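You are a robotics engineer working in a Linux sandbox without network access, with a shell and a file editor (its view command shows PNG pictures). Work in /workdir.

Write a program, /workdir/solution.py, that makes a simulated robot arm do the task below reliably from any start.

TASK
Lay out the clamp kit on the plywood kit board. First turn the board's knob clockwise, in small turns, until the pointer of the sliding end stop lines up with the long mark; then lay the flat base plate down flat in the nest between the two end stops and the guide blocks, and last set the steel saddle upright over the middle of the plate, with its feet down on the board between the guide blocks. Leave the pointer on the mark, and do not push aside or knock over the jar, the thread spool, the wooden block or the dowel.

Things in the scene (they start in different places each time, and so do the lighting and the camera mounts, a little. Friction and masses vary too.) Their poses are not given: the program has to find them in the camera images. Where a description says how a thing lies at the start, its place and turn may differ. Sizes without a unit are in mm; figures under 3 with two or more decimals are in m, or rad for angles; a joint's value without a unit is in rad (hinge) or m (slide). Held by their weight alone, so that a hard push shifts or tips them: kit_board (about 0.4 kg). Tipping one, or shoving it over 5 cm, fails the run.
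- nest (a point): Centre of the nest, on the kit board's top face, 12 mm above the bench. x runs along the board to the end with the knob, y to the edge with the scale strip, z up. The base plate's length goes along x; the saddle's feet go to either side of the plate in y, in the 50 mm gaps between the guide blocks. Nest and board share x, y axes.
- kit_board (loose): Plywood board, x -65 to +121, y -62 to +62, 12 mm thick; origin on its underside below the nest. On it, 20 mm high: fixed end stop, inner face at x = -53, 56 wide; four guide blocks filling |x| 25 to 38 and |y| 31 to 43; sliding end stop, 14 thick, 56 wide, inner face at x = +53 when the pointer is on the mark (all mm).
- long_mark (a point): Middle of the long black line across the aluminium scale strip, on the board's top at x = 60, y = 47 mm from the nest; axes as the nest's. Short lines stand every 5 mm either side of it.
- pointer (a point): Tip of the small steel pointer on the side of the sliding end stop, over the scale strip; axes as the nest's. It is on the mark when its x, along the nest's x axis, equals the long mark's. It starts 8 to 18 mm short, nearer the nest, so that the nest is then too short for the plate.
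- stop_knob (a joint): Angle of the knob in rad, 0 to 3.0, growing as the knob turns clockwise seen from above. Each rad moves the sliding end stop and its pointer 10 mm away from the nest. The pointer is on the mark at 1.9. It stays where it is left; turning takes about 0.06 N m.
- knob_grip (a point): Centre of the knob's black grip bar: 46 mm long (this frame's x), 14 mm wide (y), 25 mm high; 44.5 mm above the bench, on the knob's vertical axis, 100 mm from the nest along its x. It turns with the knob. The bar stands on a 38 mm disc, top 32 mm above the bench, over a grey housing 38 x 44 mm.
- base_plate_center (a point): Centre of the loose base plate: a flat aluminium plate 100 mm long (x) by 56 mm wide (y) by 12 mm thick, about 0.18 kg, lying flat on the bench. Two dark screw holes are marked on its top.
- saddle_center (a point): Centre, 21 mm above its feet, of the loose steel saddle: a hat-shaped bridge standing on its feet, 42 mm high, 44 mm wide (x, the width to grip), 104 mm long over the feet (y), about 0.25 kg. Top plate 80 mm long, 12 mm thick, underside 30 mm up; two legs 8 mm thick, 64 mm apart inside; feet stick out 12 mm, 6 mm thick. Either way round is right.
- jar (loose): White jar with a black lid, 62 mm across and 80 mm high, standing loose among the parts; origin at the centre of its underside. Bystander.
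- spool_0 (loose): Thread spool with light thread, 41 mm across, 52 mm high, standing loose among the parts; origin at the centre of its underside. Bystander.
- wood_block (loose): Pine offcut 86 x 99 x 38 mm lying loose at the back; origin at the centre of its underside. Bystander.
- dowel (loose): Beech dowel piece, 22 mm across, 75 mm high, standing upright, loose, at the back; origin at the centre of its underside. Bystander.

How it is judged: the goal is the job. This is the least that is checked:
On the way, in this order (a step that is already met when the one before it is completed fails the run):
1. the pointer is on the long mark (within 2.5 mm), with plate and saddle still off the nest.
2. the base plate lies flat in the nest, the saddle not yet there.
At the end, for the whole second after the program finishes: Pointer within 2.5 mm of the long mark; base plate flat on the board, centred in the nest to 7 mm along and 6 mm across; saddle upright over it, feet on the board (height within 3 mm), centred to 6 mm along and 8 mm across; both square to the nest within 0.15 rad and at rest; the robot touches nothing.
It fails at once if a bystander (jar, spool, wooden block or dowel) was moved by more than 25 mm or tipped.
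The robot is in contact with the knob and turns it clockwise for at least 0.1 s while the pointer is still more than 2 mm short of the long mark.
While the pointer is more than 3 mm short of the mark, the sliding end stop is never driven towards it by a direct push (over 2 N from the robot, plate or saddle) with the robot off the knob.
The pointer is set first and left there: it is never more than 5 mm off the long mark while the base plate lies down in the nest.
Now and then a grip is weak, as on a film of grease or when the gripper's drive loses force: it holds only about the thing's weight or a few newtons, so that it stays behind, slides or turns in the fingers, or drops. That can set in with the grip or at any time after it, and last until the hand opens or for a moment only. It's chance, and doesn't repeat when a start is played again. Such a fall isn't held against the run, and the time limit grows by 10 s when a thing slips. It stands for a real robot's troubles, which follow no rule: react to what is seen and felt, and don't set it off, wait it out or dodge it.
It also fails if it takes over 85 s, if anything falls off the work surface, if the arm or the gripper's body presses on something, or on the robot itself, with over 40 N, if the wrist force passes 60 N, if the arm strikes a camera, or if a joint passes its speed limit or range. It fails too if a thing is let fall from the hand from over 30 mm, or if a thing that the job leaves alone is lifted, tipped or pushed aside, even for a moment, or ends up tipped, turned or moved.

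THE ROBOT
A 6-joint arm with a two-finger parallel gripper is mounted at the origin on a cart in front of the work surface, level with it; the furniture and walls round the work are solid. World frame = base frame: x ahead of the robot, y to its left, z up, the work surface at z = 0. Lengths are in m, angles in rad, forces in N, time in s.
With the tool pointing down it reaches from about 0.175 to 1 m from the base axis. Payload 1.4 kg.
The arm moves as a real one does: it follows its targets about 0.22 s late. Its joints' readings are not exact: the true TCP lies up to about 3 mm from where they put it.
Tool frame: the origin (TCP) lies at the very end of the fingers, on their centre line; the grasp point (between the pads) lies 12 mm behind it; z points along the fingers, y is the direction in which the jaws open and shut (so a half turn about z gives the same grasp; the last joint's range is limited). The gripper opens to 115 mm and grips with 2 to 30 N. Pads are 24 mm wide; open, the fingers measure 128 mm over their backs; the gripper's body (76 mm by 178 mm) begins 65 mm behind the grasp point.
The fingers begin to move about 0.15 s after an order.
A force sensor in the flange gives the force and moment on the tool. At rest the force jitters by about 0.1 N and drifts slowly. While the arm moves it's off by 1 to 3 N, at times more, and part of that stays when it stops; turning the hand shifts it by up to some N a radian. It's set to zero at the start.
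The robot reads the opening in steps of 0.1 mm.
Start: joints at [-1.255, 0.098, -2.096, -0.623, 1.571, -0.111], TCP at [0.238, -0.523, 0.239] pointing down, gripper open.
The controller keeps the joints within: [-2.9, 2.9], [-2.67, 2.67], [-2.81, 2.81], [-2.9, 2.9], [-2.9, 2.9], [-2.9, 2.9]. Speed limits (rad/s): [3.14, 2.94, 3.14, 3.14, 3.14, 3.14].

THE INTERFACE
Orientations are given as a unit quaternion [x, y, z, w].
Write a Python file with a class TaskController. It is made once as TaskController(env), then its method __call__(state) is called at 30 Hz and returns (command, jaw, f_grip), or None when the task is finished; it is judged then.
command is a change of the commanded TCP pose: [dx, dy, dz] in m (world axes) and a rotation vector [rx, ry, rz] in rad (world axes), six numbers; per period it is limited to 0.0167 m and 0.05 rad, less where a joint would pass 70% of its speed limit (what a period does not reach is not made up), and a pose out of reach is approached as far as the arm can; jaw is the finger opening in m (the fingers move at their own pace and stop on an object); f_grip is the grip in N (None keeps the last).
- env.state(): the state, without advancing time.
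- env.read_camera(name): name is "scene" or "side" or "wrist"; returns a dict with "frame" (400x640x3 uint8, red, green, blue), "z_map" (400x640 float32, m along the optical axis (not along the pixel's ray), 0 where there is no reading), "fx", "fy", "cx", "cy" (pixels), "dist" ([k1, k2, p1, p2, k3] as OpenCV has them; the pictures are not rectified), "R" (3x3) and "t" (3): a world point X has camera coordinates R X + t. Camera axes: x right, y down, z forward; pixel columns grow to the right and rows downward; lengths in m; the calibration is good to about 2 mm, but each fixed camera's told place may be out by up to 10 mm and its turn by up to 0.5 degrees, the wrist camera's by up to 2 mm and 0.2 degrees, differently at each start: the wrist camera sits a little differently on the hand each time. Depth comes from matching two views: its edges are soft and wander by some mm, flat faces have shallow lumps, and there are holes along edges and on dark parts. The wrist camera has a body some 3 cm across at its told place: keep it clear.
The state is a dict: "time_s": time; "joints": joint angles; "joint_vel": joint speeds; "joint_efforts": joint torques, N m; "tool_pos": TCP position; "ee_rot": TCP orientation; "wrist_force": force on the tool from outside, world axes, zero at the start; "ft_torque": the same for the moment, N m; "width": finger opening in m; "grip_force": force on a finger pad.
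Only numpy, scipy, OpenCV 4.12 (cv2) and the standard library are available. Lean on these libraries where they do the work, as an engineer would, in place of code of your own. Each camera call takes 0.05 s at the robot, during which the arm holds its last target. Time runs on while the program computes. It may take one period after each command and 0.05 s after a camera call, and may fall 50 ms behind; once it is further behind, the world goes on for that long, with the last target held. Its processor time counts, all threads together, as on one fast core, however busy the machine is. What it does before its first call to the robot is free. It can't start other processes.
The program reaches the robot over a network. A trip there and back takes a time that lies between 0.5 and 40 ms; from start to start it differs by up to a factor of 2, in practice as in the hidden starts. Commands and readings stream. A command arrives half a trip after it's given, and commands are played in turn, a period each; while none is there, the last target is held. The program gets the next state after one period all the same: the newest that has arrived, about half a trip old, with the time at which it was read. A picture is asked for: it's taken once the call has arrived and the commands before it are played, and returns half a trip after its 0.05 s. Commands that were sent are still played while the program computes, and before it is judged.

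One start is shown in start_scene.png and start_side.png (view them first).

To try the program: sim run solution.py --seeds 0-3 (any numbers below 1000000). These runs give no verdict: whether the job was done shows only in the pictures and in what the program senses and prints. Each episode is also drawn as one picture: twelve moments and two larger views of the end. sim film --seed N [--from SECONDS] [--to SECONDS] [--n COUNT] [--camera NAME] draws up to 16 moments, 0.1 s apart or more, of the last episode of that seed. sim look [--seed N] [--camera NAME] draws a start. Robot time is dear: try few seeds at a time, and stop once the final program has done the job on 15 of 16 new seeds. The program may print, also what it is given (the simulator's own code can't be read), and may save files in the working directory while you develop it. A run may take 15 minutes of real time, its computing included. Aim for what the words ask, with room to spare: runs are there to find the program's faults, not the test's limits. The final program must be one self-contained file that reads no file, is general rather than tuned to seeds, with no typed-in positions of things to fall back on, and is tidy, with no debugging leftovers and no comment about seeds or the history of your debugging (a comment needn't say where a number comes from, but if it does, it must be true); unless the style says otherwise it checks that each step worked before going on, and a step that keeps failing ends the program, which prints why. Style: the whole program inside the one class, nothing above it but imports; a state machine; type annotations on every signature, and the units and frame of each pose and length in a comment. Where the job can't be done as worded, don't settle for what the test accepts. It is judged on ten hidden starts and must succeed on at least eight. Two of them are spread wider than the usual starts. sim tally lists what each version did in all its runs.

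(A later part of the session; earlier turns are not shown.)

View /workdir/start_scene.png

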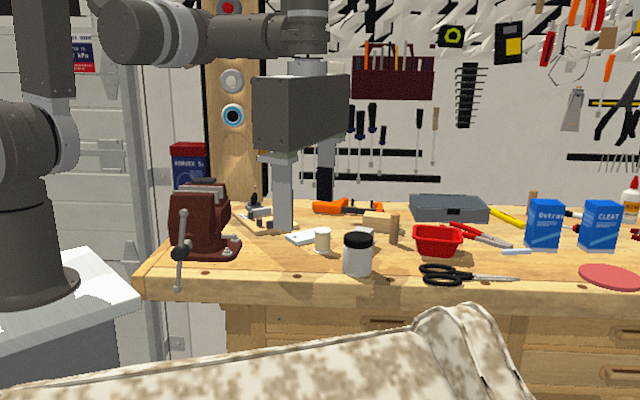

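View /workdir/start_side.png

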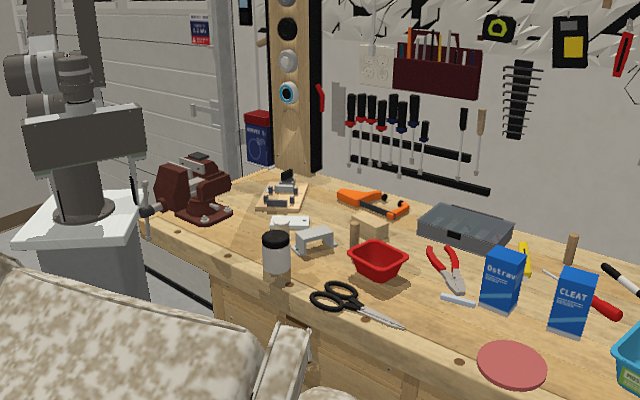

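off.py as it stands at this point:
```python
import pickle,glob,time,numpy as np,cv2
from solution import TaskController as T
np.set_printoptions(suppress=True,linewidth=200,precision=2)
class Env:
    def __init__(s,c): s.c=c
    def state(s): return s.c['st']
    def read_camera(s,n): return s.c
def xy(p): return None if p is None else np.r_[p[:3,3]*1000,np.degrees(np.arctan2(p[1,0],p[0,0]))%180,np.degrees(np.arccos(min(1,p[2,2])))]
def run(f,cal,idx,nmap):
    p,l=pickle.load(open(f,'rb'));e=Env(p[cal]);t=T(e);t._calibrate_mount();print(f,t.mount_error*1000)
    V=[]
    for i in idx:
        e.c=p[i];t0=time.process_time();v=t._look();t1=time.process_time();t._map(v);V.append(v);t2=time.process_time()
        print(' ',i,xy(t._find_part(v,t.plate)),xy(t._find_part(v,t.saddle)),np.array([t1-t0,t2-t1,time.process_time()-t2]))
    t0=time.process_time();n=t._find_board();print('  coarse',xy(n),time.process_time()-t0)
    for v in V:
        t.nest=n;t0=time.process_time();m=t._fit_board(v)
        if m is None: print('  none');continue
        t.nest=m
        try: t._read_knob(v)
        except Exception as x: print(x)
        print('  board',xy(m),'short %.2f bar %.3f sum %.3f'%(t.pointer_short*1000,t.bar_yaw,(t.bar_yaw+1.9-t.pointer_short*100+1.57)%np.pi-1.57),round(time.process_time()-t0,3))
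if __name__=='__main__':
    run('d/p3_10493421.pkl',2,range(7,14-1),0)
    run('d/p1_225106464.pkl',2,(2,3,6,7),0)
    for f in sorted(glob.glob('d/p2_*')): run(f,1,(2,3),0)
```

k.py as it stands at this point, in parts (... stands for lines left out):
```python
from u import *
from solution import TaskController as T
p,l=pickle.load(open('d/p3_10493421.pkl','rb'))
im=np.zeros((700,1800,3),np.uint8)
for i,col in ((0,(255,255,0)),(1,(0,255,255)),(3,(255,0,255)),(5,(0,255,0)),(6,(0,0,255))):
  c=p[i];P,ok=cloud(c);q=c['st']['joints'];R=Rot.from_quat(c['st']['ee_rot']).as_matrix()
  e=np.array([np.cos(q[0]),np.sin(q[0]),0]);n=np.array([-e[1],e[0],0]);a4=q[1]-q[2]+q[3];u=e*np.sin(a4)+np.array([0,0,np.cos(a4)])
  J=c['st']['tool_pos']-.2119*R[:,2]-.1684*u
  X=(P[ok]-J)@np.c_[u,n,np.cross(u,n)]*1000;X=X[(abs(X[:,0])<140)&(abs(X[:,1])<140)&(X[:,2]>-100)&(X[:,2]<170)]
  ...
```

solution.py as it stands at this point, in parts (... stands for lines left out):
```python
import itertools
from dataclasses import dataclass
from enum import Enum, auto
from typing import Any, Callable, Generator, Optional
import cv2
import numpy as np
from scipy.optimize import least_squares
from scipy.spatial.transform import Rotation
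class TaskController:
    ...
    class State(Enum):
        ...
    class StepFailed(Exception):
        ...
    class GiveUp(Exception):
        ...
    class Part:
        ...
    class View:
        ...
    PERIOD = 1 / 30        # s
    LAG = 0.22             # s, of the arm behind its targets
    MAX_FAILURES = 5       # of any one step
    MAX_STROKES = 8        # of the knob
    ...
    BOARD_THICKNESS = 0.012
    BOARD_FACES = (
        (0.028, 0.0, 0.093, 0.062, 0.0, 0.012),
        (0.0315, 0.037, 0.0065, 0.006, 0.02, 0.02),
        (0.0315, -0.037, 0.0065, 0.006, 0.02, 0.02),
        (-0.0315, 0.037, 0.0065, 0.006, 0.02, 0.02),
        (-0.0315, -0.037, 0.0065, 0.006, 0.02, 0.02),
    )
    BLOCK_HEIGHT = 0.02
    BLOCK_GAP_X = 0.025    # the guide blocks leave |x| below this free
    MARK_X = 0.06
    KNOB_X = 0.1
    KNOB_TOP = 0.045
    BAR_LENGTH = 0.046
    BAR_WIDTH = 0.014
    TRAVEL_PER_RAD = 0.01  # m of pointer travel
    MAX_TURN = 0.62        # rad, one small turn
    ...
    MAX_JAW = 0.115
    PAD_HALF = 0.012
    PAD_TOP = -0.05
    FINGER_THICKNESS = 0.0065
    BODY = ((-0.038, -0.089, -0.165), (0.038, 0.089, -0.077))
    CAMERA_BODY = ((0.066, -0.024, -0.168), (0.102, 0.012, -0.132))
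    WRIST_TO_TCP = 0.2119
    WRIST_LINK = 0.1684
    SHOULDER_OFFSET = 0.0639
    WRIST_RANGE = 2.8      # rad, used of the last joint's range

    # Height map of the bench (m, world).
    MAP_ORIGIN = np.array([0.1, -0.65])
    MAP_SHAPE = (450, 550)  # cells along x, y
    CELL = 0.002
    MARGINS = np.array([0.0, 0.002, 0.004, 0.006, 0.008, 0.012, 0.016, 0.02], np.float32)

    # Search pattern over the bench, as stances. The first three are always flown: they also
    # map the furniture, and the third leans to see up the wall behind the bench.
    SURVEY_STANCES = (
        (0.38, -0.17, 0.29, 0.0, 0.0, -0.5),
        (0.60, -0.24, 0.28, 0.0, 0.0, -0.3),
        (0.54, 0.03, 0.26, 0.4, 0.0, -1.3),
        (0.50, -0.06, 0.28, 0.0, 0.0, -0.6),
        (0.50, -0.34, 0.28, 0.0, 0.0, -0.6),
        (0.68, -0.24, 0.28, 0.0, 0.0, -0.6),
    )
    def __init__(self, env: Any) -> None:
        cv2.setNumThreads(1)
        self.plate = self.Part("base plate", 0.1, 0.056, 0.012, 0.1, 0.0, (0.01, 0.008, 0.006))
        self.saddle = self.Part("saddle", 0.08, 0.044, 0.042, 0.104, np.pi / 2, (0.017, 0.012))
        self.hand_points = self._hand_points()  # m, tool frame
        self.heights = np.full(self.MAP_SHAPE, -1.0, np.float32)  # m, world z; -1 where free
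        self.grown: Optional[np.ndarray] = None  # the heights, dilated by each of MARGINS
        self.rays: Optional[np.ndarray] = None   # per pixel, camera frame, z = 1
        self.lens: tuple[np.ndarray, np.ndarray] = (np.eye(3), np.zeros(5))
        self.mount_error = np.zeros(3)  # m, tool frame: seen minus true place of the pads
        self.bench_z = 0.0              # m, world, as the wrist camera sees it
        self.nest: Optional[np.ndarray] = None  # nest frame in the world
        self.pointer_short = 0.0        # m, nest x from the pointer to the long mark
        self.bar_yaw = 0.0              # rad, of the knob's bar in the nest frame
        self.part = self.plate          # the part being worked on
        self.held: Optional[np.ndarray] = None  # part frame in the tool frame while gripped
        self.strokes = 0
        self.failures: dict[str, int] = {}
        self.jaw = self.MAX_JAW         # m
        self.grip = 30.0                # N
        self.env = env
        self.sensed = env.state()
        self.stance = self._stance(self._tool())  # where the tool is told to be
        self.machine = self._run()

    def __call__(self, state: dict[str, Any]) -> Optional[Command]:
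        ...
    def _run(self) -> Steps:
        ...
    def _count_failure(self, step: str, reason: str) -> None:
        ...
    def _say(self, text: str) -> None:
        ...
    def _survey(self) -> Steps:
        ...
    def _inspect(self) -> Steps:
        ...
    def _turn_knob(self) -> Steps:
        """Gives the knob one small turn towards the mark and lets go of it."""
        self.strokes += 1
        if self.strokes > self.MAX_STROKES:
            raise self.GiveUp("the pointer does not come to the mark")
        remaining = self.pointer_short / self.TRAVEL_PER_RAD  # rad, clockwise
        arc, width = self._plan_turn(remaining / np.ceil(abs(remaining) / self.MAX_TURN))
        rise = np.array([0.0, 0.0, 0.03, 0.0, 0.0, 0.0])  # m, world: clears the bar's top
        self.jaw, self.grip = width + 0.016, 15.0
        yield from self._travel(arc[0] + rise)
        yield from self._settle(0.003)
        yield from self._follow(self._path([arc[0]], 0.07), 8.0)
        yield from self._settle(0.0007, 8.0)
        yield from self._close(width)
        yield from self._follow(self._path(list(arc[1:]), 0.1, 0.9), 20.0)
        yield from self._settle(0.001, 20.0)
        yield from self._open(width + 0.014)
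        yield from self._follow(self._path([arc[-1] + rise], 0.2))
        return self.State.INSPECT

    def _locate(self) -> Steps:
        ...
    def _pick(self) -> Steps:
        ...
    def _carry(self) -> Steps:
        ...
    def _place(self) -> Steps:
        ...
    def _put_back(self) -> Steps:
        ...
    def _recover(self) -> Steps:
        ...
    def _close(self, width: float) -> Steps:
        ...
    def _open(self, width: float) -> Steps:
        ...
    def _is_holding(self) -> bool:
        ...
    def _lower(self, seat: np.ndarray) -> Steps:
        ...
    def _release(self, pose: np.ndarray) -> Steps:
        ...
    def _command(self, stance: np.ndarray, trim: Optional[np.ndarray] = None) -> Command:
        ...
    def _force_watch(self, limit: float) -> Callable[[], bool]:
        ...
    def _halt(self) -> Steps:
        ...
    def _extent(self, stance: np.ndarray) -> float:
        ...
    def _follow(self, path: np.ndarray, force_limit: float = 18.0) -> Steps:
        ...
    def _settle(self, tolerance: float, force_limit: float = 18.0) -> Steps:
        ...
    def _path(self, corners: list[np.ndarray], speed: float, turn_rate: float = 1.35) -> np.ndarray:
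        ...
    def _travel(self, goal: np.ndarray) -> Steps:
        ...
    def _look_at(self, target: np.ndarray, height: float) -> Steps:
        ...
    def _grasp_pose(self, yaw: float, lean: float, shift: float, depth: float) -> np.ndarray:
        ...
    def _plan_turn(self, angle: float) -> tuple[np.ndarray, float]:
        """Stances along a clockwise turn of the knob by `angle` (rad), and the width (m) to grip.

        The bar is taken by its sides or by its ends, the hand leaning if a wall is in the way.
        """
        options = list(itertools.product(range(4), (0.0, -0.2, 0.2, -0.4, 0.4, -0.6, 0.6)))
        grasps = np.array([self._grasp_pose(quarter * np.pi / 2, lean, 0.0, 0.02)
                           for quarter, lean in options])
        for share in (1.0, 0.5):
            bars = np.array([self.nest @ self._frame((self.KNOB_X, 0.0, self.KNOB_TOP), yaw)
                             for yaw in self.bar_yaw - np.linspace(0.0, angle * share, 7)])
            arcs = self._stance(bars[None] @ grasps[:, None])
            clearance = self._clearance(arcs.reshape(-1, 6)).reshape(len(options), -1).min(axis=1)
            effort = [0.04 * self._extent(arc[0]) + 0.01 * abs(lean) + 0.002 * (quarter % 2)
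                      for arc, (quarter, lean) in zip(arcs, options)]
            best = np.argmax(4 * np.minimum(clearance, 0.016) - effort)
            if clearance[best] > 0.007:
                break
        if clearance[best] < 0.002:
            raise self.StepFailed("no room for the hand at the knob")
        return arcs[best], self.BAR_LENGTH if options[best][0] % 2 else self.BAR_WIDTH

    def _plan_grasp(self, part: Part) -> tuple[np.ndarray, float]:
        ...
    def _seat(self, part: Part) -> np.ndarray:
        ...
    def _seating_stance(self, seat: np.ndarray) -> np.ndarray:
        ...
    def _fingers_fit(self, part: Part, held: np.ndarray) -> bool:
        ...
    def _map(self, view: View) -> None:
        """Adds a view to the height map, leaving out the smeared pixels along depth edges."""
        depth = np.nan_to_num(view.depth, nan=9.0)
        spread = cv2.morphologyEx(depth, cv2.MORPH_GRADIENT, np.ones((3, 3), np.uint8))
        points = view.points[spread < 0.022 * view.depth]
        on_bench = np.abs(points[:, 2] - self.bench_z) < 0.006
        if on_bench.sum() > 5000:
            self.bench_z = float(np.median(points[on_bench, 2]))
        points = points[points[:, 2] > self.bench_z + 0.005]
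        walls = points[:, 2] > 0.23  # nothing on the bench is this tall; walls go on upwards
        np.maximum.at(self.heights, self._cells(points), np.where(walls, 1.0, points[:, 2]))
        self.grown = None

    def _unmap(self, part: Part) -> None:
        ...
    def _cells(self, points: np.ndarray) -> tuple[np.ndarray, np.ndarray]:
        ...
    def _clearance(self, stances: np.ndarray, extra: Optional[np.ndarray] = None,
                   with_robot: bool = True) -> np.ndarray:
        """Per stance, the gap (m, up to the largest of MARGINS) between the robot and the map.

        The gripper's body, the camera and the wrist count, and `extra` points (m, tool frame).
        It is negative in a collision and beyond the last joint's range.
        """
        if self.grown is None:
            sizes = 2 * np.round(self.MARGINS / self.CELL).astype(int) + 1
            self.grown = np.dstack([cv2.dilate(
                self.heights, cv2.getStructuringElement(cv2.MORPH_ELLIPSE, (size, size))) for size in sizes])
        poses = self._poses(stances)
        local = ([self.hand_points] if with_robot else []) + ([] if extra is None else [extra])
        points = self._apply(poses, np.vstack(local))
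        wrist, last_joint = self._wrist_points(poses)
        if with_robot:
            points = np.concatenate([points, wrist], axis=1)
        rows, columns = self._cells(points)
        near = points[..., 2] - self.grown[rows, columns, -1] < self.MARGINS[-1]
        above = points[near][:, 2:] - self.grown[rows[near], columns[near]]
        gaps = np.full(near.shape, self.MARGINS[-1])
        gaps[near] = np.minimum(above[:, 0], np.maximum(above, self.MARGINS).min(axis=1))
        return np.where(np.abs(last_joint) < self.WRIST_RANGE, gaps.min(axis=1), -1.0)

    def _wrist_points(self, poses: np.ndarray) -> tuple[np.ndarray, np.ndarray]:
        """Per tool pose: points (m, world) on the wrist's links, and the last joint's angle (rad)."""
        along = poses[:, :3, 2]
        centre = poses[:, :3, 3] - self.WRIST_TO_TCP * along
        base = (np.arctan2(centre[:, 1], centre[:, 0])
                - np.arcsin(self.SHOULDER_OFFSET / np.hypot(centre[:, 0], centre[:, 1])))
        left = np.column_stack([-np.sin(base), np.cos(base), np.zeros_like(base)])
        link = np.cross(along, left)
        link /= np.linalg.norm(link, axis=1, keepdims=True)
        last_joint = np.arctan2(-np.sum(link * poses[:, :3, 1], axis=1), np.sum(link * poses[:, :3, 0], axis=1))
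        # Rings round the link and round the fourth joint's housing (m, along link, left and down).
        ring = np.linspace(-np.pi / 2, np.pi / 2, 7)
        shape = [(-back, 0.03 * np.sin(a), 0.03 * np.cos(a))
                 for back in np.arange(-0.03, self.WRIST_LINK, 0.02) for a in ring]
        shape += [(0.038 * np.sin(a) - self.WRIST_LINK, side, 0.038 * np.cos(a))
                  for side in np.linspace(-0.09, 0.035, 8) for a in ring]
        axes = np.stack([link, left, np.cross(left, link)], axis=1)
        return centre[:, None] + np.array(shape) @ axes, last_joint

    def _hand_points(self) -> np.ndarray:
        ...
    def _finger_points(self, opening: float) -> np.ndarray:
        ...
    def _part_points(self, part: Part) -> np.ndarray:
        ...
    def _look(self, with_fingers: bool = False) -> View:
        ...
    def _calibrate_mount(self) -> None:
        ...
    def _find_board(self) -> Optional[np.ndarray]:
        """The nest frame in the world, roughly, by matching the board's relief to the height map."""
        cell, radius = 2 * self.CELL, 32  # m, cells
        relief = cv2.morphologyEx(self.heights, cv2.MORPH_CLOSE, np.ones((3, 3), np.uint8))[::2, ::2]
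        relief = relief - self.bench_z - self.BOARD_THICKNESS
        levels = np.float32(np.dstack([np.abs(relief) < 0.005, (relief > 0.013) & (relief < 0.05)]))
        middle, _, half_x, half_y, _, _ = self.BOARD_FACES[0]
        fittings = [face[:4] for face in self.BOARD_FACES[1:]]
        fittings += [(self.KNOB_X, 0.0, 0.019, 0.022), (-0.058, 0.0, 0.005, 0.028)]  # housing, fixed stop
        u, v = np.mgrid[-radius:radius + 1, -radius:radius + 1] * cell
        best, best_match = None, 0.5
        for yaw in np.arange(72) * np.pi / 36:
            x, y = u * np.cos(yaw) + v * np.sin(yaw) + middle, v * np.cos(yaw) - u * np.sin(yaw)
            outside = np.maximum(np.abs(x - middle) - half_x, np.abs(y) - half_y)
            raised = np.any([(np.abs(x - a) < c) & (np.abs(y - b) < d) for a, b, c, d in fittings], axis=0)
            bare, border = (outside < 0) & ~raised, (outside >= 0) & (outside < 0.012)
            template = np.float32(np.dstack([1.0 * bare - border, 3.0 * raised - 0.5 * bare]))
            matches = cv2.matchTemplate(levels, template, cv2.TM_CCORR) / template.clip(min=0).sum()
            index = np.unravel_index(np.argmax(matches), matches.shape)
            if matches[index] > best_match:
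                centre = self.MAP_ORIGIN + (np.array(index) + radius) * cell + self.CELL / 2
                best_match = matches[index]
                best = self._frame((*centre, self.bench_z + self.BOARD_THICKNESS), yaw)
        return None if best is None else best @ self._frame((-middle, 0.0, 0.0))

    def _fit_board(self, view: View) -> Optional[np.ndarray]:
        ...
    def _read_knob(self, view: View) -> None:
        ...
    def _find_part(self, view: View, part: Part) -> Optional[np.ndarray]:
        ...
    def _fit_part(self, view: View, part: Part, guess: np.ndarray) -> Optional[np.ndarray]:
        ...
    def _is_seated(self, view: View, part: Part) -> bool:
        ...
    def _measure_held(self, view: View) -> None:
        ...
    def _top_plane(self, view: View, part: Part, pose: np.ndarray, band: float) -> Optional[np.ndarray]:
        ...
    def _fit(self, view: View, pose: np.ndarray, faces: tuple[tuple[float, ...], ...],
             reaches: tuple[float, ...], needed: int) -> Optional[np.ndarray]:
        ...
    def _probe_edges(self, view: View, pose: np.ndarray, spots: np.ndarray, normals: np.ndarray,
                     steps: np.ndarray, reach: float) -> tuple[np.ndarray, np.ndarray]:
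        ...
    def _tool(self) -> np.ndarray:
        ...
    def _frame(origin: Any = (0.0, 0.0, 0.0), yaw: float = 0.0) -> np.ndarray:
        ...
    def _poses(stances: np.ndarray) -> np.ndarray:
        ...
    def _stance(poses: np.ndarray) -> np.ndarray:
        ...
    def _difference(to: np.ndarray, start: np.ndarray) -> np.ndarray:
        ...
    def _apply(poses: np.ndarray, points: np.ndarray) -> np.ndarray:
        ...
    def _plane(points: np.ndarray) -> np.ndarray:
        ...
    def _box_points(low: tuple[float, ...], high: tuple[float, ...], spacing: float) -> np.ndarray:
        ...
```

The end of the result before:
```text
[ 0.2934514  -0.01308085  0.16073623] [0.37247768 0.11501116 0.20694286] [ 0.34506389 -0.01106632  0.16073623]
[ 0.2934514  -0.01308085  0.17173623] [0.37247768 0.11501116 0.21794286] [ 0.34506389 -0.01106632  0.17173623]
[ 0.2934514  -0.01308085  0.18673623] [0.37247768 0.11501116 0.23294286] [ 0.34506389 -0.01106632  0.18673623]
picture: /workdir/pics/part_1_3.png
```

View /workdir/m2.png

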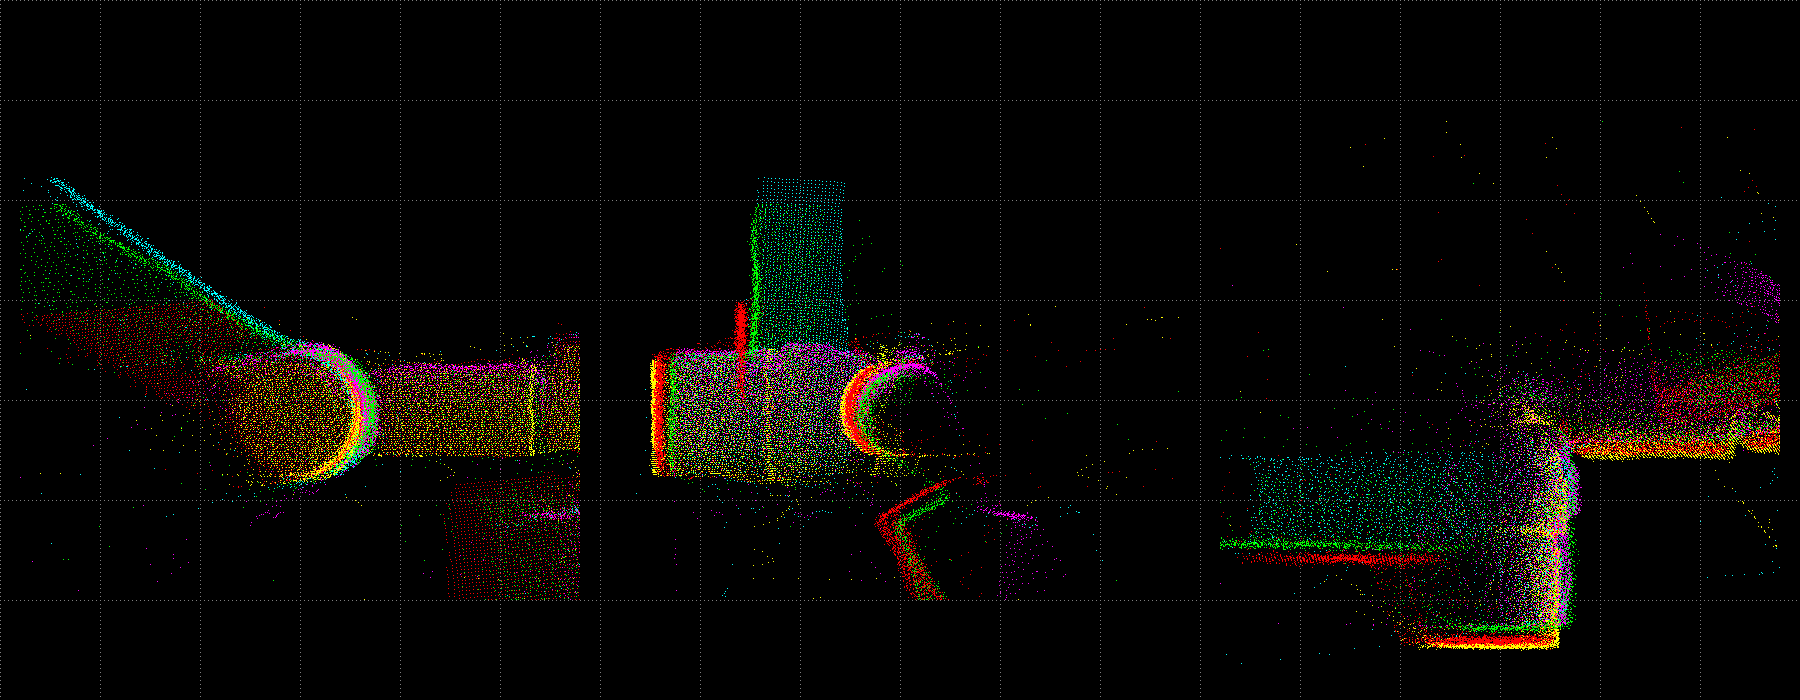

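```bash
cd /workdir; python3 - <<'E'
s=open('solution.py').read()
s=s.replace('''        shape += [(0.038 * np.sin(a) - self.WRIST_LINK, side, 0.038 * np.cos(a))
                  for side in np.linspace(-0.09, 0.035, 8) for a in ring]''','''        shape += [(0.042 * np.sin(a) - self.WRIST_LINK, side, 0.042 * np.cos(a))
                  for side in np.linspace(-0.13, 0.035, 12) for a in ring]''')
s=s.replace('''        levels = np.float32(np.dstack([np.abs(relief) < 0.005, (relief > 0.013) & (relief < 0.05)]))
''','''        levels = np.float32([np.abs(relief) < 0.005, (relief > 0.013) & (relief < 0.05)])
''')
s=s.replace('''            template = np.float32(np.dstack([1.0 * bare - border, 3.0 * raised - 0.5 * bare]))
            matches = cv2.matchTemplate(levels, template, cv2.TM_CCORR) / template.clip(min=0).sum()
''','''            templates = np.float32([1.0 * bare - border, 3.0 * raised - 0.5 * bare])
            matches = sum(cv2.matchTemplate(level, template, cv2.TM_CCORR)
                          for level, template in zip(levels, templates)) / templates.clip(min=0).sum()
''')
s=s.replace('''        yield from self._follow(self._path(list(arc[1:]), 0.1, 0.9), 20.0)
        yield from self._settle(0.001, 20.0)
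''','''        # Bearing down, with the pads sliding, keeps the light board from turning with the knob.
        arc[:, 2] -= np.linspace(0.001, 0.003, len(arc))
        yield from self._follow(self._path([arc[0]], 0.01), 35.0)
        yield from self._follow(self._path(list(arc[1:]), 0.1, 0.9), 35.0)
        yield from self._settle(0.002, 35.0)
''').replace("width + 0.016, 15.0","width + 0.016, 8.0").replace("lean, 0.0, 0.02)","lean, 0.0, 0.018)")
open('solution.py','w').write(s)
E
cat > lg.py <<'E'
import pickle,sys,numpy as np
from solution import TaskController as T
from scipy.spatial.transform import Rotation as Rot
np.set_printoptions(suppress=True,precision=1,linewidth=200,floatmode='fixed')
p,l=pickle.load(open(sys.argv[1],'rb'));a,b=map(float,sys.argv[2:4]);k=int(sys.argv[4])
for s,c,cur,j in [x for x in l if a<=x[0]['time_s']<=b][::k]:
    r=(Rot.from_quat(s['ee_rot'])*Rot.from_matrix(T._poses(c)[:3,:3]).inv()).as_rotvec()
    print('%.2f'%s['time_s'],cur[1:5],c[:3]*1e3,'err',(s['tool_pos']-c[:3])*1e3,np.degrees(r),'F',s['wrist_force'],'Mz %.3f w %.1f g %.1f v %.3f'%(s['ft_torque'][2],s['width']*1e3,s['grip_force'],abs(s['joint_vel']).max()))
E
python3 mk.py; sim run dev.py --seeds 3
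```

```text
seed 3: ran (29.58 s, 1.06 s of it while the program computed)
  peaks (forces smoothed over 0.04 s; joint_speed as a share of its limit): {'wrist_N': 14.98, 'joint_speed': 0.49}
  printed:
    [  6.5 s] pointer 16.9 mm short of the mark
       turn 0.56 w14 [540.6 153.8  43.6] [ 11.4  -0.9 -94.5] ->-127 clr 16 board 96.3 [551.6  54.4  14.3]
    [ 14.7 s] pointer 11.6 mm short of the mark
       turn 0.58 w14 [541.6 153.3  41.4] [   0.     0.  -126.1] ->-143 clr 20 board 95.1 [550.4  53.6  14.4]
    [ 21.9 s] pointer 9.0 mm short of the mark
    [ 21.9 s] TURN_KNOB (base plate next): no room for the hand at the knob
    [ 23.5 s] pointer 9.2 mm short of the mark
    [ 23.5 s] TURN_KNOB (base plate next): no room for the hand at the knob
    [ 25.0 s] pointer 9.1 mm short of the mark
    [ 25.0 s] TURN_KNOB (base plate next): no room for the hand at the knob
    [ 26.5 s] pointer 9.1 mm short of the mark
    [ 26.5 s] TURN_KNOB (base plate next): no room for the hand at the knob
    [ 28.1 s] pointer 9.2 mm short of the mark
    [ 28.1 s] TURN_KNOB (base plate next): no room for the hand at the knob
    [ 28.1 s] giving up: TURN_KNOB (base plate next) keeps failing: no room for the hand at the knob
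    surv:0.0 insp:4.8 turn:6.5 insp:13.2 turn:14.7 insp:20.4 turn:21.9 reco:21.9 insp:22.7 turn:23.5 reco:23.5 insp:24.2 turn:25.0 reco:25.0 insp:25.7 turn:26.5 reco:26.5 insp:27.3 turn:28.1
    d/r_661667832.pkl mount [0.1 1.7 0.5] bench 2.8
seed 3 drawn, picture: /workdir/pics/film_15_3.png
1 run
```

```bash
cd /workdir; python3 lg.py d/r_661667832.pkl 6.5 14.7 3; cat > mp.py <<'E'
import sys
from off import *
p,l=pickle.load(open(sys.argv[1],'rb'));e=Env(p[0]);t=T(e);t._calibrate_mount()
for c in p[1:int(sys.argv[2])]:
    e.c=c;t._map(t._look())
h=t.heights[50:380,50:520].T[::-1];im=cv2.applyColorMap(np.clip(h/.25*255,0,255).astype(np.uint8),cv2.COLORMAP_JET);im[h<0]=0;im[h>.9]=255
im=cv2.resize(im,None,fx=2.55,fy=2.55,interpolation=0)
fr=np.vstack([c['frame'][...,::-1] for c in p[1:4]])
cv2.imwrite('m.png',np.hstack([np.pad(im,((0,1200-im.shape[0]),(0,0),(0,0))),fr]))
E
python3 mp.py d/r_661667832.pkl 7
```

View /workdir/m.png

```text
6.62 turn [505.7 123.1 110.0] err [ 0.5 -1.0  1.7] [-0.1 -0.2  0.0] F [-0.2  0.4  0.3] Mz -0.001 w 90.0 g 0.0 v 0.016
6.72 turn [505.4 122.1 110.0] err [0.6 0.2 1.1] [-0.3 -0.1  1.1] F [-0.7  0.3 -0.2] Mz -0.006 w 90.0 g 0.0 v 0.008
6.82 turn [504.5 118.6 110.0] err [1.4 3.7 0.9] [-1.0 -0.0  4.3] F [-0.6 -0.1  0.2] Mz -0.001 w 85.6 g 0.0 v 0.050
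6.92 turn [502.9 112.6 110.0] err [2.7 9.9 0.6] [-2.1 -0.1  9.5] F [-0.0  0.2 -0.3] Mz -0.003 w 71.5 g 0.0 v 0.204
7.02 turn [501.4 105.9 110.0] err [ 3.3 14.5 -0.1] [-3.2 -0.3 14.6] F [ 0.0 -0.1 -0.1] Mz 0.008 w 55.8 g 0.0 v 0.464
7.12 turn [502.6 104.0 110.0] err [ 0.8 12.2 -0.4] [-3.9 -0.7 17.8] F [ 0.6  0.9 -1.1] Mz -0.006 w 40.0 g 0.0 v 0.732
7.22 turn [508.7 110.3 110.0] err [-6.7  0.3 -0.4] [-4.3 -1.2 19.4] F [-0.2 -0.3 -1.4] Mz -0.006 w 31.2 g 0.0 v 0.939
7.32 turn [518.8 123.7 109.8] err [-16.9 -16.7  -0.2] [-4.5 -1.7 19.9] F [-0.9 -0.4 -0.7] Mz 0.011 w 30.1 g 0.0 v 1.114
7.42 turn [529.3 138.3 106.2] err [-24.5 -29.4   4.0] [-4.4 -2.2 19.4] F [-0.7 -0.5 -0.9] Mz -0.003 w 30.0 g 0.0 v 1.272
7.52 turn [536.7 148.5  95.8] err [-24.5 -32.0  14.6] [-3.9 -2.3 16.6] F [ 0.6 -0.7 -1.5] Mz 0.000 w 30.0 g 0.0 v 1.344
7.62 turn [540.0 153.0  83.1] err [-17.5 -25.2  25.9] [-2.9 -2.0 11.9] F [-0.1 -0.5 -0.3] Mz -0.004 w 30.0 g 0.0 v 1.220
7.72 turn [540.6 153.8  75.3] err [ -9.1 -15.1  27.7] [-1.7 -1.4  6.8] F [ 0.0 -1.4  0.1] Mz -0.014 w 30.0 g 0.0 v 0.895
7.82 turn [540.6 153.8  73.7] err [-4.0 -7.6 18.5] [-0.9 -0.7  3.3] F [ 0.1 -1.3  0.6] Mz -0.012 w 30.0 g 0.0 v 0.518
7.92 turn [540.6 153.8  73.6] err [-2.6 -3.8  7.8] [-0.5 -0.0  1.5] F [-0.1 -0.8 -0.2] Mz 0.006 w 30.0 g 0.0 v 0.250
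8.02 turn [540.6 153.8  73.6] err [-2.2 -2.2  2.1] [-0.3  0.2  0.6] F [-0.1 -0.9 -0.0] Mz 0.002 w 30.0 g 0.0 v 0.108
8.12 turn [540.6 153.8  73.6] err [-1.0 -1.4  1.4] [-0.2  0.1  0.3] F [ 0.2 -1.5 -0.2] Mz 0.004 w 30.0 g 0.0 v 0.044
8.22 turn [540.6 153.8  72.6] err [ 0.1 -1.0  3.1] [-0.1 -0.0  0.1] F [-0.0 -0.9 -0.7] Mz -0.001 w 30.0 g 0.0 v 0.019
8.32 turn [540.6 153.8  67.7] err [ 0.4 -0.7  8.0] [-0.1 -0.1  0.1] F [-0.1 -1.3 -0.5] Mz 0.002 w 30.0 g 0.0 v 0.013
8.42 turn [540.6 153.8  60.8] err [ 0.5 -0.6 14.0] [-0.1 -0.1  0.0] F [ 0.0 -1.2 -0.6] Mz -0.002 w 30.0 g 0.0 v 0.052
8.52 turn [540.6 153.8  53.8] err [ 0.6 -0.5 18.0] [-0.1 -0.1  0.0] F [ 0.8 -0.6 -0.0] Mz -0.002 w 30.0 g 0.0 v 0.122
8.62 turn [540.6 153.8  47.2] err [ 0.4 -0.5 18.7] [-0.1 -0.0  0.0] F [-0.2 -0.4 -0.2] Mz 0.009 w 30.0 g 0.0 v 0.176
8.72 turn [540.6 153.8  43.9] err [-0.0 -0.6 14.7] [-0.1  0.1  0.0] F [-0.3 -0.6 -0.6] Mz 0.005 w 30.0 g 0.0 v 0.190
8.82 turn [540.6 153.8  43.6] err [-0.3 -0.6  8.1] [-0.1  0.2  0.0] F [ 0.4 -0.8 -0.8] Mz 0.002 w 30.0 g 0.0 v 0.165
8.92 turn [540.6 153.8  43.6] err [-0.6 -0.6  3.0] [-0.1  0.2  0.0] F [ 0.1 -0.8 -0.5] Mz 0.000 w 30.0 g 0.0 v 0.092
9.02 turn [540.6 153.8  43.6] err [-0.5 -0.6  1.1] [-0.1  0.2  0.0] F [ 0.5 -0.9 -0.5] Mz -0.008 w 30.0 g 0.0 v 0.039
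9.12 turn [540.6 153.8  43.6] err [ 0.0 -0.6  1.2] [-0.1  0.1  0.0] F [ 0.5 -0.8 -0.5] Mz -0.002 w 30.0 g 0.0 v 0.018
9.22 turn [540.6 153.8  43.6] err [ 0.3 -0.5  1.4] [-0.1 -0.0  0.0] F [-0.3 -0.6 -0.4] Mz -0.006 w 30.0 g 0.0 v 0.006
9.32 turn [540.6 153.8  43.6] err [ 0.4 -0.5  1.4] [-0.1 -0.0  0.0] F [-0.1 -1.0 -0.4] Mz 0.007 w 30.0 g 0.0 v 0.008
9.42 turn [540.6 153.8  43.6] err [ 0.3 -0.5  1.0] [-0.1 -0.0  0.0] F [-0.3 -0.7 -0.3] Mz -0.003 w 30.0 g 0.0 v 0.012
9.52 turn [540.6 153.8  43.6] err [ 0.1 -0.3  0.5] [-0.1  0.0  0.0] F [ 0.0 -0.8 -0.3] Mz 0.011 w 30.0 g 0.0 v 0.012
9.62 turn [540.6 153.8  43.6] err [ 0.1 -0.2  0.1] [-0.1  0.0  0.0] F [ 0.1 -1.0  0.0] Mz 0.003 w 30.0 g 0.0 v 0.009
9.72 turn [540.6 153.8  43.6] err [ 0.0 -0.1 -0.2] [-0.0  0.0  0.0] F [ 0.3 -0.7  0.1] Mz 0.002 w 28.9 g 0.0 v 0.005
9.82 turn [540.6 153.8  43.6] err [ 0.0 -0.1 -0.2] [-0.0  0.0  0.0] F [ 0.6 -0.8 -0.1] Mz -0.004 w 16.5 g 0.0 v 0.002
9.92 turn [540.6 153.8  43.6] err [ 0.0 -0.0 -0.3] [-0.0  0.0  0.0] F [ 0.1 -0.9 -0.2] Mz -0.016 w 14.0 g 8.0 v 0.001
10.02 turn [540.6 153.8  43.5] err [ 0.0 -0.0 -0.1] [-0.0  0.0  0.0] F [ 0.3 -0.5 -0.4] Mz -0.002 w 14.0 g 8.0 v 0.001
10.12 turn [540.6 153.8  42.8] err [ 0.0 -0.0  0.6] [-0.0  0.0  0.0] F [-0.1 -1.0 -0.6] Mz -0.005 w 14.0 g 8.0 v 0.003
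10.22 turn [540.6 153.8  42.6] err [ 0.1 -0.0  0.7] [-0.0  0.0  0.0] F [-1.1 -1.3  1.6] Mz 0.014 w 14.0 g 8.0 v 0.013
10.32 turn [540.6 153.8  42.6] err [0.3 0.0 0.7] [-0.0 -0.1  0.2] F [-2.3 -1.3  5.0] Mz 0.033 w 14.0 g 8.0 v 0.017
10.42 turn [540.6 153.8  42.5] err [0.5 0.0 0.8] [ 0.0 -0.1  2.2] F [-3.1 -1.7  7.4] Mz 0.054 w 14.0 g 8.0 v 0.010
10.52 turn [540.6 153.8  42.2] err [0.7 0.1 1.1] [ 0.0 -0.1  6.5] F [-2.4 -1.0  5.4] Mz 0.091 w 13.9 g 8.0 v 0.124
10.62 turn [540.6 153.8  41.9] err [1.0 0.1 1.4] [ 0.0 -0.1 10.1] F [-0.7 -1.5  2.8] Mz 0.083 w 13.9 g 8.0 v 0.404
10.72 turn [540.6 153.8  41.6] err [1.3 0.2 1.7] [ 0.0 -0.2 12.1] F [-0.1 -1.3  4.4] Mz 0.114 w 13.9 g 8.0 v 0.661
10.82 turn [540.6 153.8  41.3] err [1.5 0.2 2.0] [ 0.0 -0.2 13.1] F [-1.3 -0.9  7.9] Mz 0.121 w 13.9 g 8.0 v 0.799
10.92 turn [540.6 153.8  41.0] err [1.7 0.3 2.3] [ 0.0 -0.3 13.5] F [-2.1 -2.1  9.1] Mz 0.150 w 13.9 g 8.0 v 0.867
11.02 turn [540.6 153.8  40.7] err [2.0 0.3 2.5] [ 0.0 -0.3 12.5] F [-1.9 -1.8 11.0] Mz 0.158 w 13.9 g 8.0 v 0.896
11.12 turn [540.6 153.8  40.6] err [2.2 0.4 2.6] [ 0.0 -0.4  9.0] F [-2.0 -1.7 12.1] Mz 0.165 w 13.9 g 8.0 v 0.850
11.22 turn [540.6 153.8  40.6] err [2.3 0.5 2.5] [ 0.1 -0.4  4.9] F [-3.1 -2.7 13.8] Mz 0.160 w 13.9 g 8.0 v 0.626
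11.32 turn [540.6 153.8  40.6] err [2.3 0.5 2.3] [ 0.1 -0.4  2.3] F [-3.6 -2.8 13.2] Mz 0.147 w 13.9 g 8.0 v 0.335
11.42 turn [540.6 153.8  40.6] err [2.3 0.5 2.3] [ 0.1 -0.4  1.0] F [-3.3 -2.7 13.7] Mz 0.155 w 13.9 g 8.0 v 0.153
11.52 turn [540.6 153.8  40.6] err [2.3 0.5 2.3] [ 0.1 -0.4  0.4] F [-2.9 -1.9 12.3] Mz 0.151 w 13.9 g 8.0 v 0.064
11.62 turn [540.6 153.8  40.6] err [2.3 0.5 2.3] [ 0.1 -0.4  0.2] F [-3.2 -2.3 12.8] Mz 0.149 w 13.9 g 8.0 v 0.026
11.72 turn [540.6 153.8  40.6] err [2.3 0.5 2.3] [ 0.1 -0.4  0.1] F [-3.1 -1.6 12.6] Mz 0.148 w 13.9 g 8.0 v 0.015
11.82 turn [540.6 153.8  40.6] err [2.3 0.5 2.3] [ 0.1 -0.4  0.0] F [-3.1 -2.0 13.5] Mz 0.153 w 13.9 g 8.0 v 0.011
11.92 turn [540.6 153.8  40.6] err [2.2 0.5 2.2] [ 0.1 -0.4 -0.0] F [-0.8 -1.1 12.5] Mz 0.121 w 13.9 g 8.0 v 0.006
12.02 turn [540.6 153.8  40.6] err [2.2 0.5 2.1] [ 0.1 -0.4 -0.0] F [-0.3 -0.9 12.7] Mz 0.082 w 13.9 g 8.0 v 0.006
12.12 turn [540.6 153.8  40.6] err [2.2 0.5 1.9] [ 0.1 -0.4 -0.0] F [ 0.7 -0.5 13.4] Mz 0.064 w 13.9 g 8.0 v 0.002
12.22 turn [540.6 153.8  40.6] err [2.1 0.4 1.7] [ 0.1 -0.4 -0.1] F [ 2.1 -0.5 12.2] Mz 0.018 w 13.9 g 8.0 v 0.005
12.32 turn [540.6 153.8  40.6] err [2.0 0.3 1.5] [ 0.1 -0.3 -0.1] F [ 3.6 -0.4 12.2] Mz -0.018 w 13.9 g 8.0 v 0.007
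12.42 turn [540.6 153.8  40.6] err [1.9 0.2 1.4] [ 0.0 -0.3 -0.1] F [ 4.7 -0.4 12.5] Mz -0.043 w 13.9 g 8.0 v 0.004
12.52 turn [540.6 153.8  40.6] err [1.9 0.2 1.3] [ 0.0 -0.3 -0.1] F [ 4.7 -0.7 13.9] Mz -0.046 w 13.9 g 8.0 v 0.001
12.62 turn [540.6 153.8  40.6] err [ 1.3 -0.1  0.8] [-0.0 -0.2 -0.1] F [ 4.9 -1.7 12.8] Mz -0.080 w 13.9 g 8.0 v 0.012
12.72 turn [540.6 153.8  40.6] err [-3.6 -0.8 -3.6] [-0.2  0.7 -0.1] F [-0.2 -0.7 -0.8] Mz 0.010 w 22.5 g 0.0 v 0.046
12.82 turn [540.6 153.8  42.0] err [-5.8 -1.1 -6.8] [-0.2  1.0 -0.1] F [ 0.0 -1.1 -0.5] Mz 0.003 w 27.3 g 0.0 v 0.010
12.92 turn [540.6 153.8  50.1] err [ -5.8  -1.1 -15.1] [-0.2  1.0 -0.0] F [ 0.7 -0.9  0.0] Mz -0.000 w 27.9 g 0.0 v 0.001
13.02 turn [540.6 153.8  62.9] err [ -6.1  -1.1 -27.6] [-0.2  1.1 -0.0] F [ 0.4 -1.0 -0.4] Mz 0.013 w 28.0 g 0.0 v 0.084
13.12 turn [540.6 153.8  69.8] err [ -6.1  -1.1 -30.3] [-0.3  1.2 -0.0] F [-0.2 -1.7 -1.1] Mz 0.005 w 28.0 g 0.0 v 0.221
13.22 turn [540.6 153.8  70.6] err [ -5.4  -1.0 -20.8] [-0.2  1.1 -0.0] F [-0.3 -1.8 -0.6] Mz 0.019 w 28.0 g 0.0 v 0.317
13.32 insp [541.4 153.4  71.4] err [ -4.7  -0.5 -10.5] [-0.0  0.5 -0.0] F [-0.3 -2.1  0.6] Mz -0.001 w 28.0 g 0.0 v 0.217
13.42 insp [546.6 150.6  77.1] err [ -9.4   2.3 -11.0] [ 1.3 -0.5 -0.0] F [-0.0 -1.6 -0.1] Mz 0.008 w 28.0 g 0.0 v 0.091
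13.52 insp [557.8 144.6  89.2] err [-22.0   7.5 -23.6] [ 3.9 -2.2 -0.1] F [ 0.1 -1.5 -0.8] Mz -0.001 w 36.7 g 0.0 v 0.236
13.62 insp [569.7 138.2 102.0] err [-33.3  11.3 -36.1] [ 5.9 -3.2 -0.2] F [-0.6 -1.8 -1.6] Mz 0.015 w 51.7 g 0.0 v 0.635
13.72 insp [576.0 134.9 108.7] err [-32.4  10.5 -36.0] [ 5.5 -2.8 -0.2] F [-1.2 -1.9 -1.5] Mz 0.008 w 67.5 g 0.0 v 0.976
13.82 insp [577.1 134.2 110.0] err [-21.2   6.5 -24.3] [ 3.5 -1.6 -0.2] F [ 0.8 -2.6 -0.4] Mz 0.001 w 83.3 g 0.0 v 0.925
13.92 insp [577.2 134.2 110.0] err [-10.4   3.1 -12.3] [ 1.7 -0.7 -0.2] F [ 1.2 -1.1 -0.1] Mz 0.011 w 89.2 g 0.0 v 0.588
14.02 insp [577.2 134.2 110.0] err [-5.9  0.9 -6.8] [ 0.6  0.0 -0.1] F [ 0.4 -1.0  0.1] Mz 0.005 w 89.9 g 0.0 v 0.288
14.12 insp [577.2 134.2 110.0] err [-5.8 -0.4 -6.2] [ 0.1  0.6 -0.2] F [-0.0 -0.8 -0.6] Mz 0.015 w 90.0 g 0.0 v 0.123
14.22 insp [577.2 134.2 110.0] err [-6.5 -1.0 -6.8] [-0.1  1.0 -0.2] F [-0.0 -0.9 -0.5] Mz 0.006 w 90.0 g 0.0 v 0.052
14.32 insp [577.2 134.2 110.0] err [-6.3 -1.2 -6.5] [-0.2  1.0 -0.2] F [ 0.2 -1.4 -0.5] Mz 0.009 w 90.0 g 0.0 v 0.019
14.42 insp [577.2 134.2 110.0] err [-5.4 -1.1 -5.5] [-0.2  0.9 -0.2] F [ 0.2 -1.6 -0.4] Mz 0.008 w 90.0 g 0.0 v 0.018
14.52 insp [577.2 134.2 110.0] err [-4.1 -0.9 -4.0] [-0.2  0.8 -0.1] F [-0.2 -1.2 -0.5] Mz 0.014 w 90.0 g 0.0 v 0.020
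14.62 insp [577.2 134.2 110.0] err [-2.8 -0.7 -2.6] [-0.2  0.6 -0.1] F [ 0.2 -1.5 -0.8] Mz 0.003 w 90.0 g 0.0 v 0.020
```

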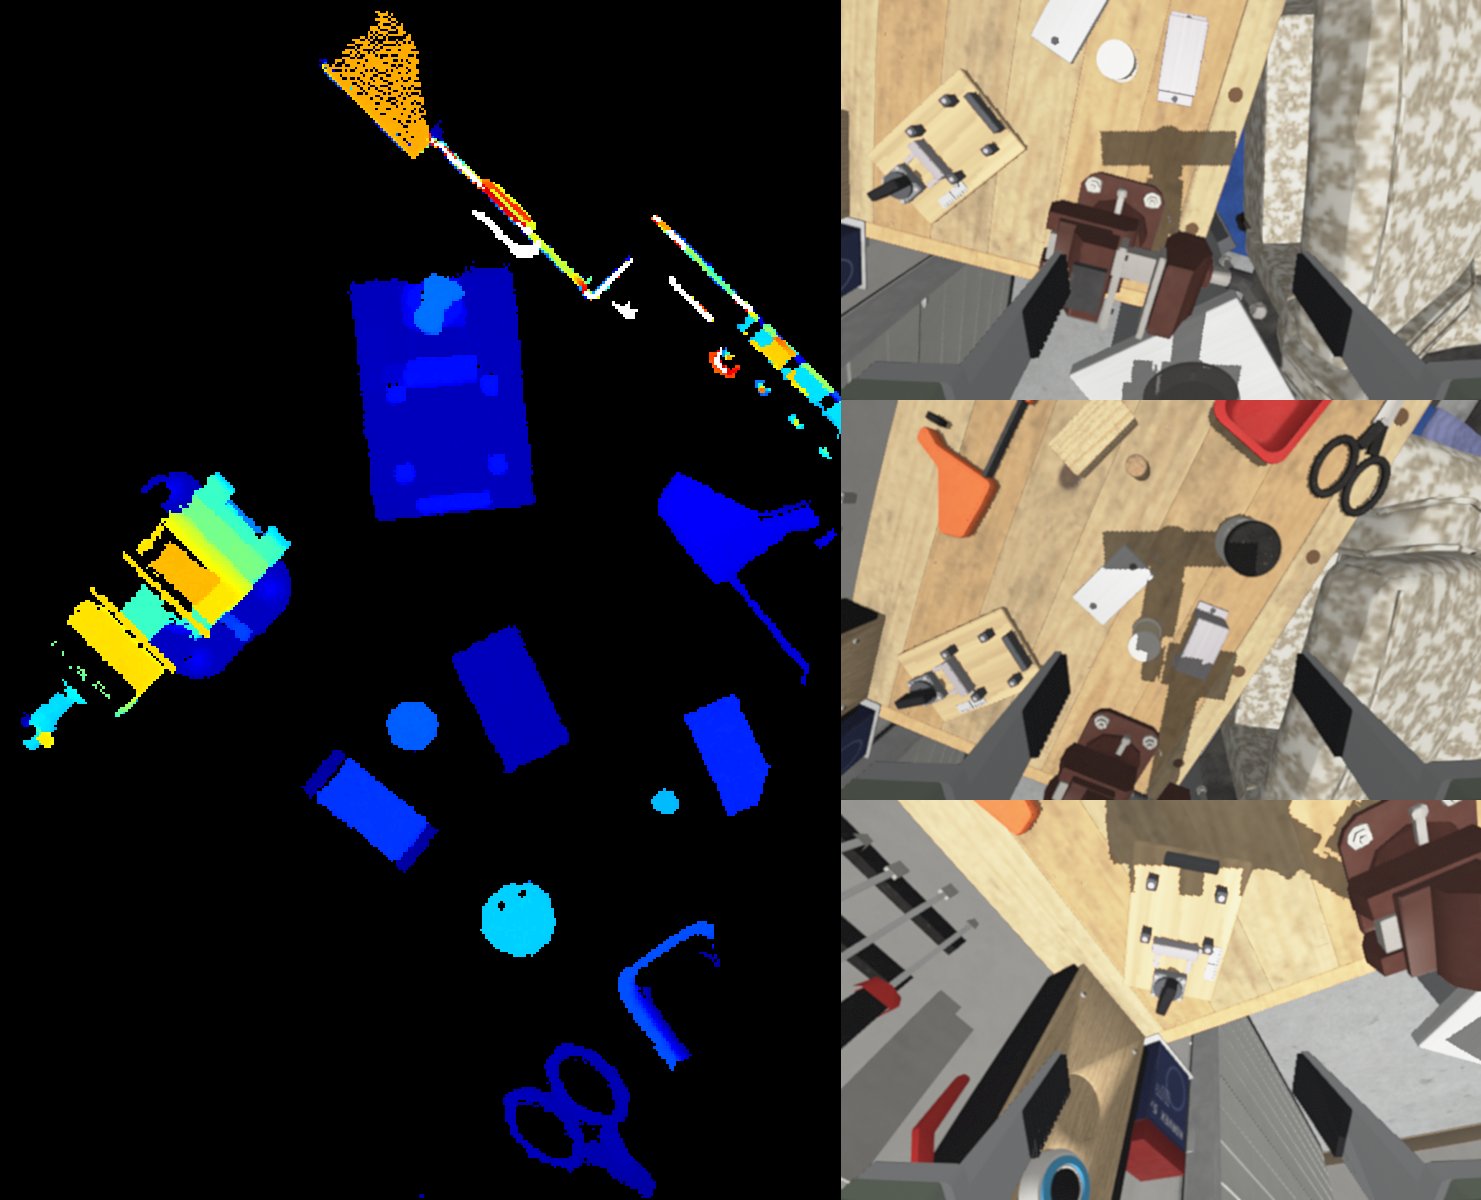

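```bash
cd /workdir; python3 - <<'E'
s=open('solution.py').read()
s=s.replace('''        self.heights = np.full(self.MAP_SHAPE, -1.0, np.float32)  # m, world z; -1 where free
        self.grown: Optional[np.ndarray] = None  # the heights, dilated by each of MARGINS
''','''        self.heights = np.full(self.MAP_SHAPE, -1.0, np.float32)    # m, world z; -1 where free
        self.overhangs = np.full(self.MAP_SHAPE, -1.0, np.float32)  # m, minus world z, likewise
        self.grown: Optional[list[np.ndarray]] = None  # both maps, dilated by each of MARGINS
''')
s=s.replace('''        walls = points[:, 2] > 0.23  # nothing on the bench is this tall; walls go on upwards
        np.maximum.at(self.heights, self._cells(points), np.where(walls, 1.0, points[:, 2]))
''','''        low, high = points[points[:, 2] < self.MAP_SPLIT], points[points[:, 2] >= self.MAP_SPLIT]
        np.maximum.at(self.heights, self._cells(low), low[:, 2])
        np.maximum.at(self.overhangs, self._cells(high), -high[:, 2])
''')
s=s.replace('''    # Height map of the bench (m, world).
''','''    # Map of the bench (m, world): what is seen below MAP_SPLIT is taken to be solid down to the
    # bench, what is seen above it to be solid all the way up.
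    MAP_SPLIT = 0.19
''')
s=s.replace('''            self.grown = np.dstack([cv2.dilate(
                self.heights, cv2.getStructuringElement(cv2.MORPH_ELLIPSE, (size, size))) for size in sizes])
''','''            discs = [cv2.getStructuringElement(cv2.MORPH_ELLIPSE, (size, size)) for size in sizes]
            self.grown = [np.dstack([cv2.dilate(layer, disc) for disc in discs])
                          for layer in (self.heights, self.overhangs)]
''')
i=s.index("        near = points[..., 2] - self.grown");j=s.index("        return np.where(np.abs(last_joint)")
s=s[:i]+'''        gaps = np.full(rows.shape, self.MARGINS[-1])
        for grown, z in zip(self.grown, (points[..., 2], -points[..., 2])):
            near = z - grown[rows, columns, -1] < self.MARGINS[-1]
            beyond = z[near][:, None] - grown[rows[near], columns[near]]
            gap = np.minimum(beyond[:, 0], np.maximum(beyond, self.MARGINS).min(axis=1))
            gaps[near] = np.minimum(gaps[near], gap)
'''+s[j:]
s=s.replace("0.042 * np.sin(a) - self.WRIST_LINK, side, 0.042 *","0.038 * np.sin(a) - self.WRIST_LINK, side, 0.038 *").replace("(-0.13, 0.035, 12)","(-0.125, 0.035, 12)").replace("WRIST_RANGE = 2.8 ","WRIST_RANGE = 2.85")
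open('solution.py','w').write(s)
E
cat > st.py <<'E'
import sys,itertools
from off import *
p,l=pickle.load(open('d/r_661667832.pkl','rb'));e=Env(p[0]);t=T(e);t._calibrate_mount()
p3,_=pickle.load(open('d/p3_10493421.pkl','rb'))
pts=[]
for c in p[1:7]+p3[8:13]:
    e.c=c;v=t._look();t._map(v);q=v.points[np.isfinite(v.depth)];pts.append(q)
q=np.vstack(pts);d=(q[:,0]+q[:,1])/2**.5;s=(q[:,0]-q[:,1])/2**.5;m=(d>.54)&(d<.6)&(s>.15)&(s<.42)
im=np.zeros((800,1000,3),np.uint8);im[np.clip(800-q[m,2]*2000,0,799).astype(int),((s[m]-.15)*2000).astype(int)]=cv2.applyColorMap(((d[m]-.54)/.06*255).astype(np.uint8),cv2.COLORMAP_JET)[:,0]
im[np.clip(800-q[m,2]*2000,0,799).astype(int),(600+(d[m]-.54)*4000).astype(int)]=255;im[::100,::4]=128;cv2.imwrite('m.png',im)
t.heights[t.heights<.065]=-1;t.grown=None
def study(opts,name):
  print(name)
  G=np.array([t._frame(yaw=k*np.pi/2)@t._grasp_pose(0,le,sh,de) for k,le,sh,de in opts])
  for k in ((.541,.154),(.607,.113),(.585,.145),(.55,.185),(.64,.09),(.50,.12),(.5,-.04),(.47,.05)):
    o=[]
    for b in range(115,-45,-10):
        B=t._frame((*k,.059),np.radians(b));c=t._clearance(t._stance(B@G));o.append(c.max()*1e3)
    print(k,np.array(o).round().astype(int))
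print(list(range(115,-45,-10)))
L=np.arange(-.7,.71,.1)
study(list(itertools.product(range(4),L,[0],[.018])),'lean')
study([o for o in itertools.product(range(4),L,[0,-.008,.008,-.016,.016],[.018,.012]) if not(o[0]%2 and o[2])],'lean+shift')
E
OPENBLAS_NUM_THREADS=1 python3 st.py
```

View /workdir/m.png

```text
[115, 105, 95, 85, 75, 65, 55, 45, 35, 25, 15, 5, -5, -15, -25, -35]
lean
(0.541, 0.154) [12 20 20 20 20 20 20 20 20 12 20 20 20 20 20 20]
(0.607, 0.113) [20 20 20 20 20 20 20 20 20 20 20 20 20 20 20 20]
(0.585, 0.145) [12 12 20 20 16 20 20 20 20 12 12 20 20 16 20 20]
(0.55, 0.185) [ 4  2  4  6  9 20 20 20 12  4  2  4  6  9 20 20]
(0.64, 0.09) [20 20 20 20 20 20 20 20 20 20 20 20 20 20 20 20]
(0.5, 0.12) [20 20 20 20 20 20 20 20 20 20 20 20 20 20 20 20]
(0.5, -0.04) [20 20 20 20 20 20 20 20 20 20 20 20 20 20 20 20]
(0.47, 0.05) [20 20 20 20 20 20 20 20 20 20 20 20 20 20 20 20]
lean+shift
(0.541, 0.154) [20 20 20 20 20 20 20 20 20 20 20 20 20 20 20 20]
(0.607, 0.113) [20 20 20 20 20 20 20 20 20 20 20 20 20 20 20 20]
(0.585, 0.145) [12 20 20 20 20 20 20 20 20 20 12 20 20 20 20 20]
(0.55, 0.185) [ 4  6 16 18 20 20 20 20 20 11 12 12  6 12 20 20]
(0.64, 0.09) [20 20 20 20 20 20 20 20 20 20 20 20 20 20 20 20]
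(0.5, 0.12) [20 20 20 20 20 20 20 20 20 20 20 20 20 20 20 20]
(0.5, -0.04) [20 20 20 20 20 20 20 20 20 20 20 20 20 20 20 20]
(0.47, 0.05) [20 20 20 20 20 20 20 20 20 20 20 20 20 20 20 20]
```

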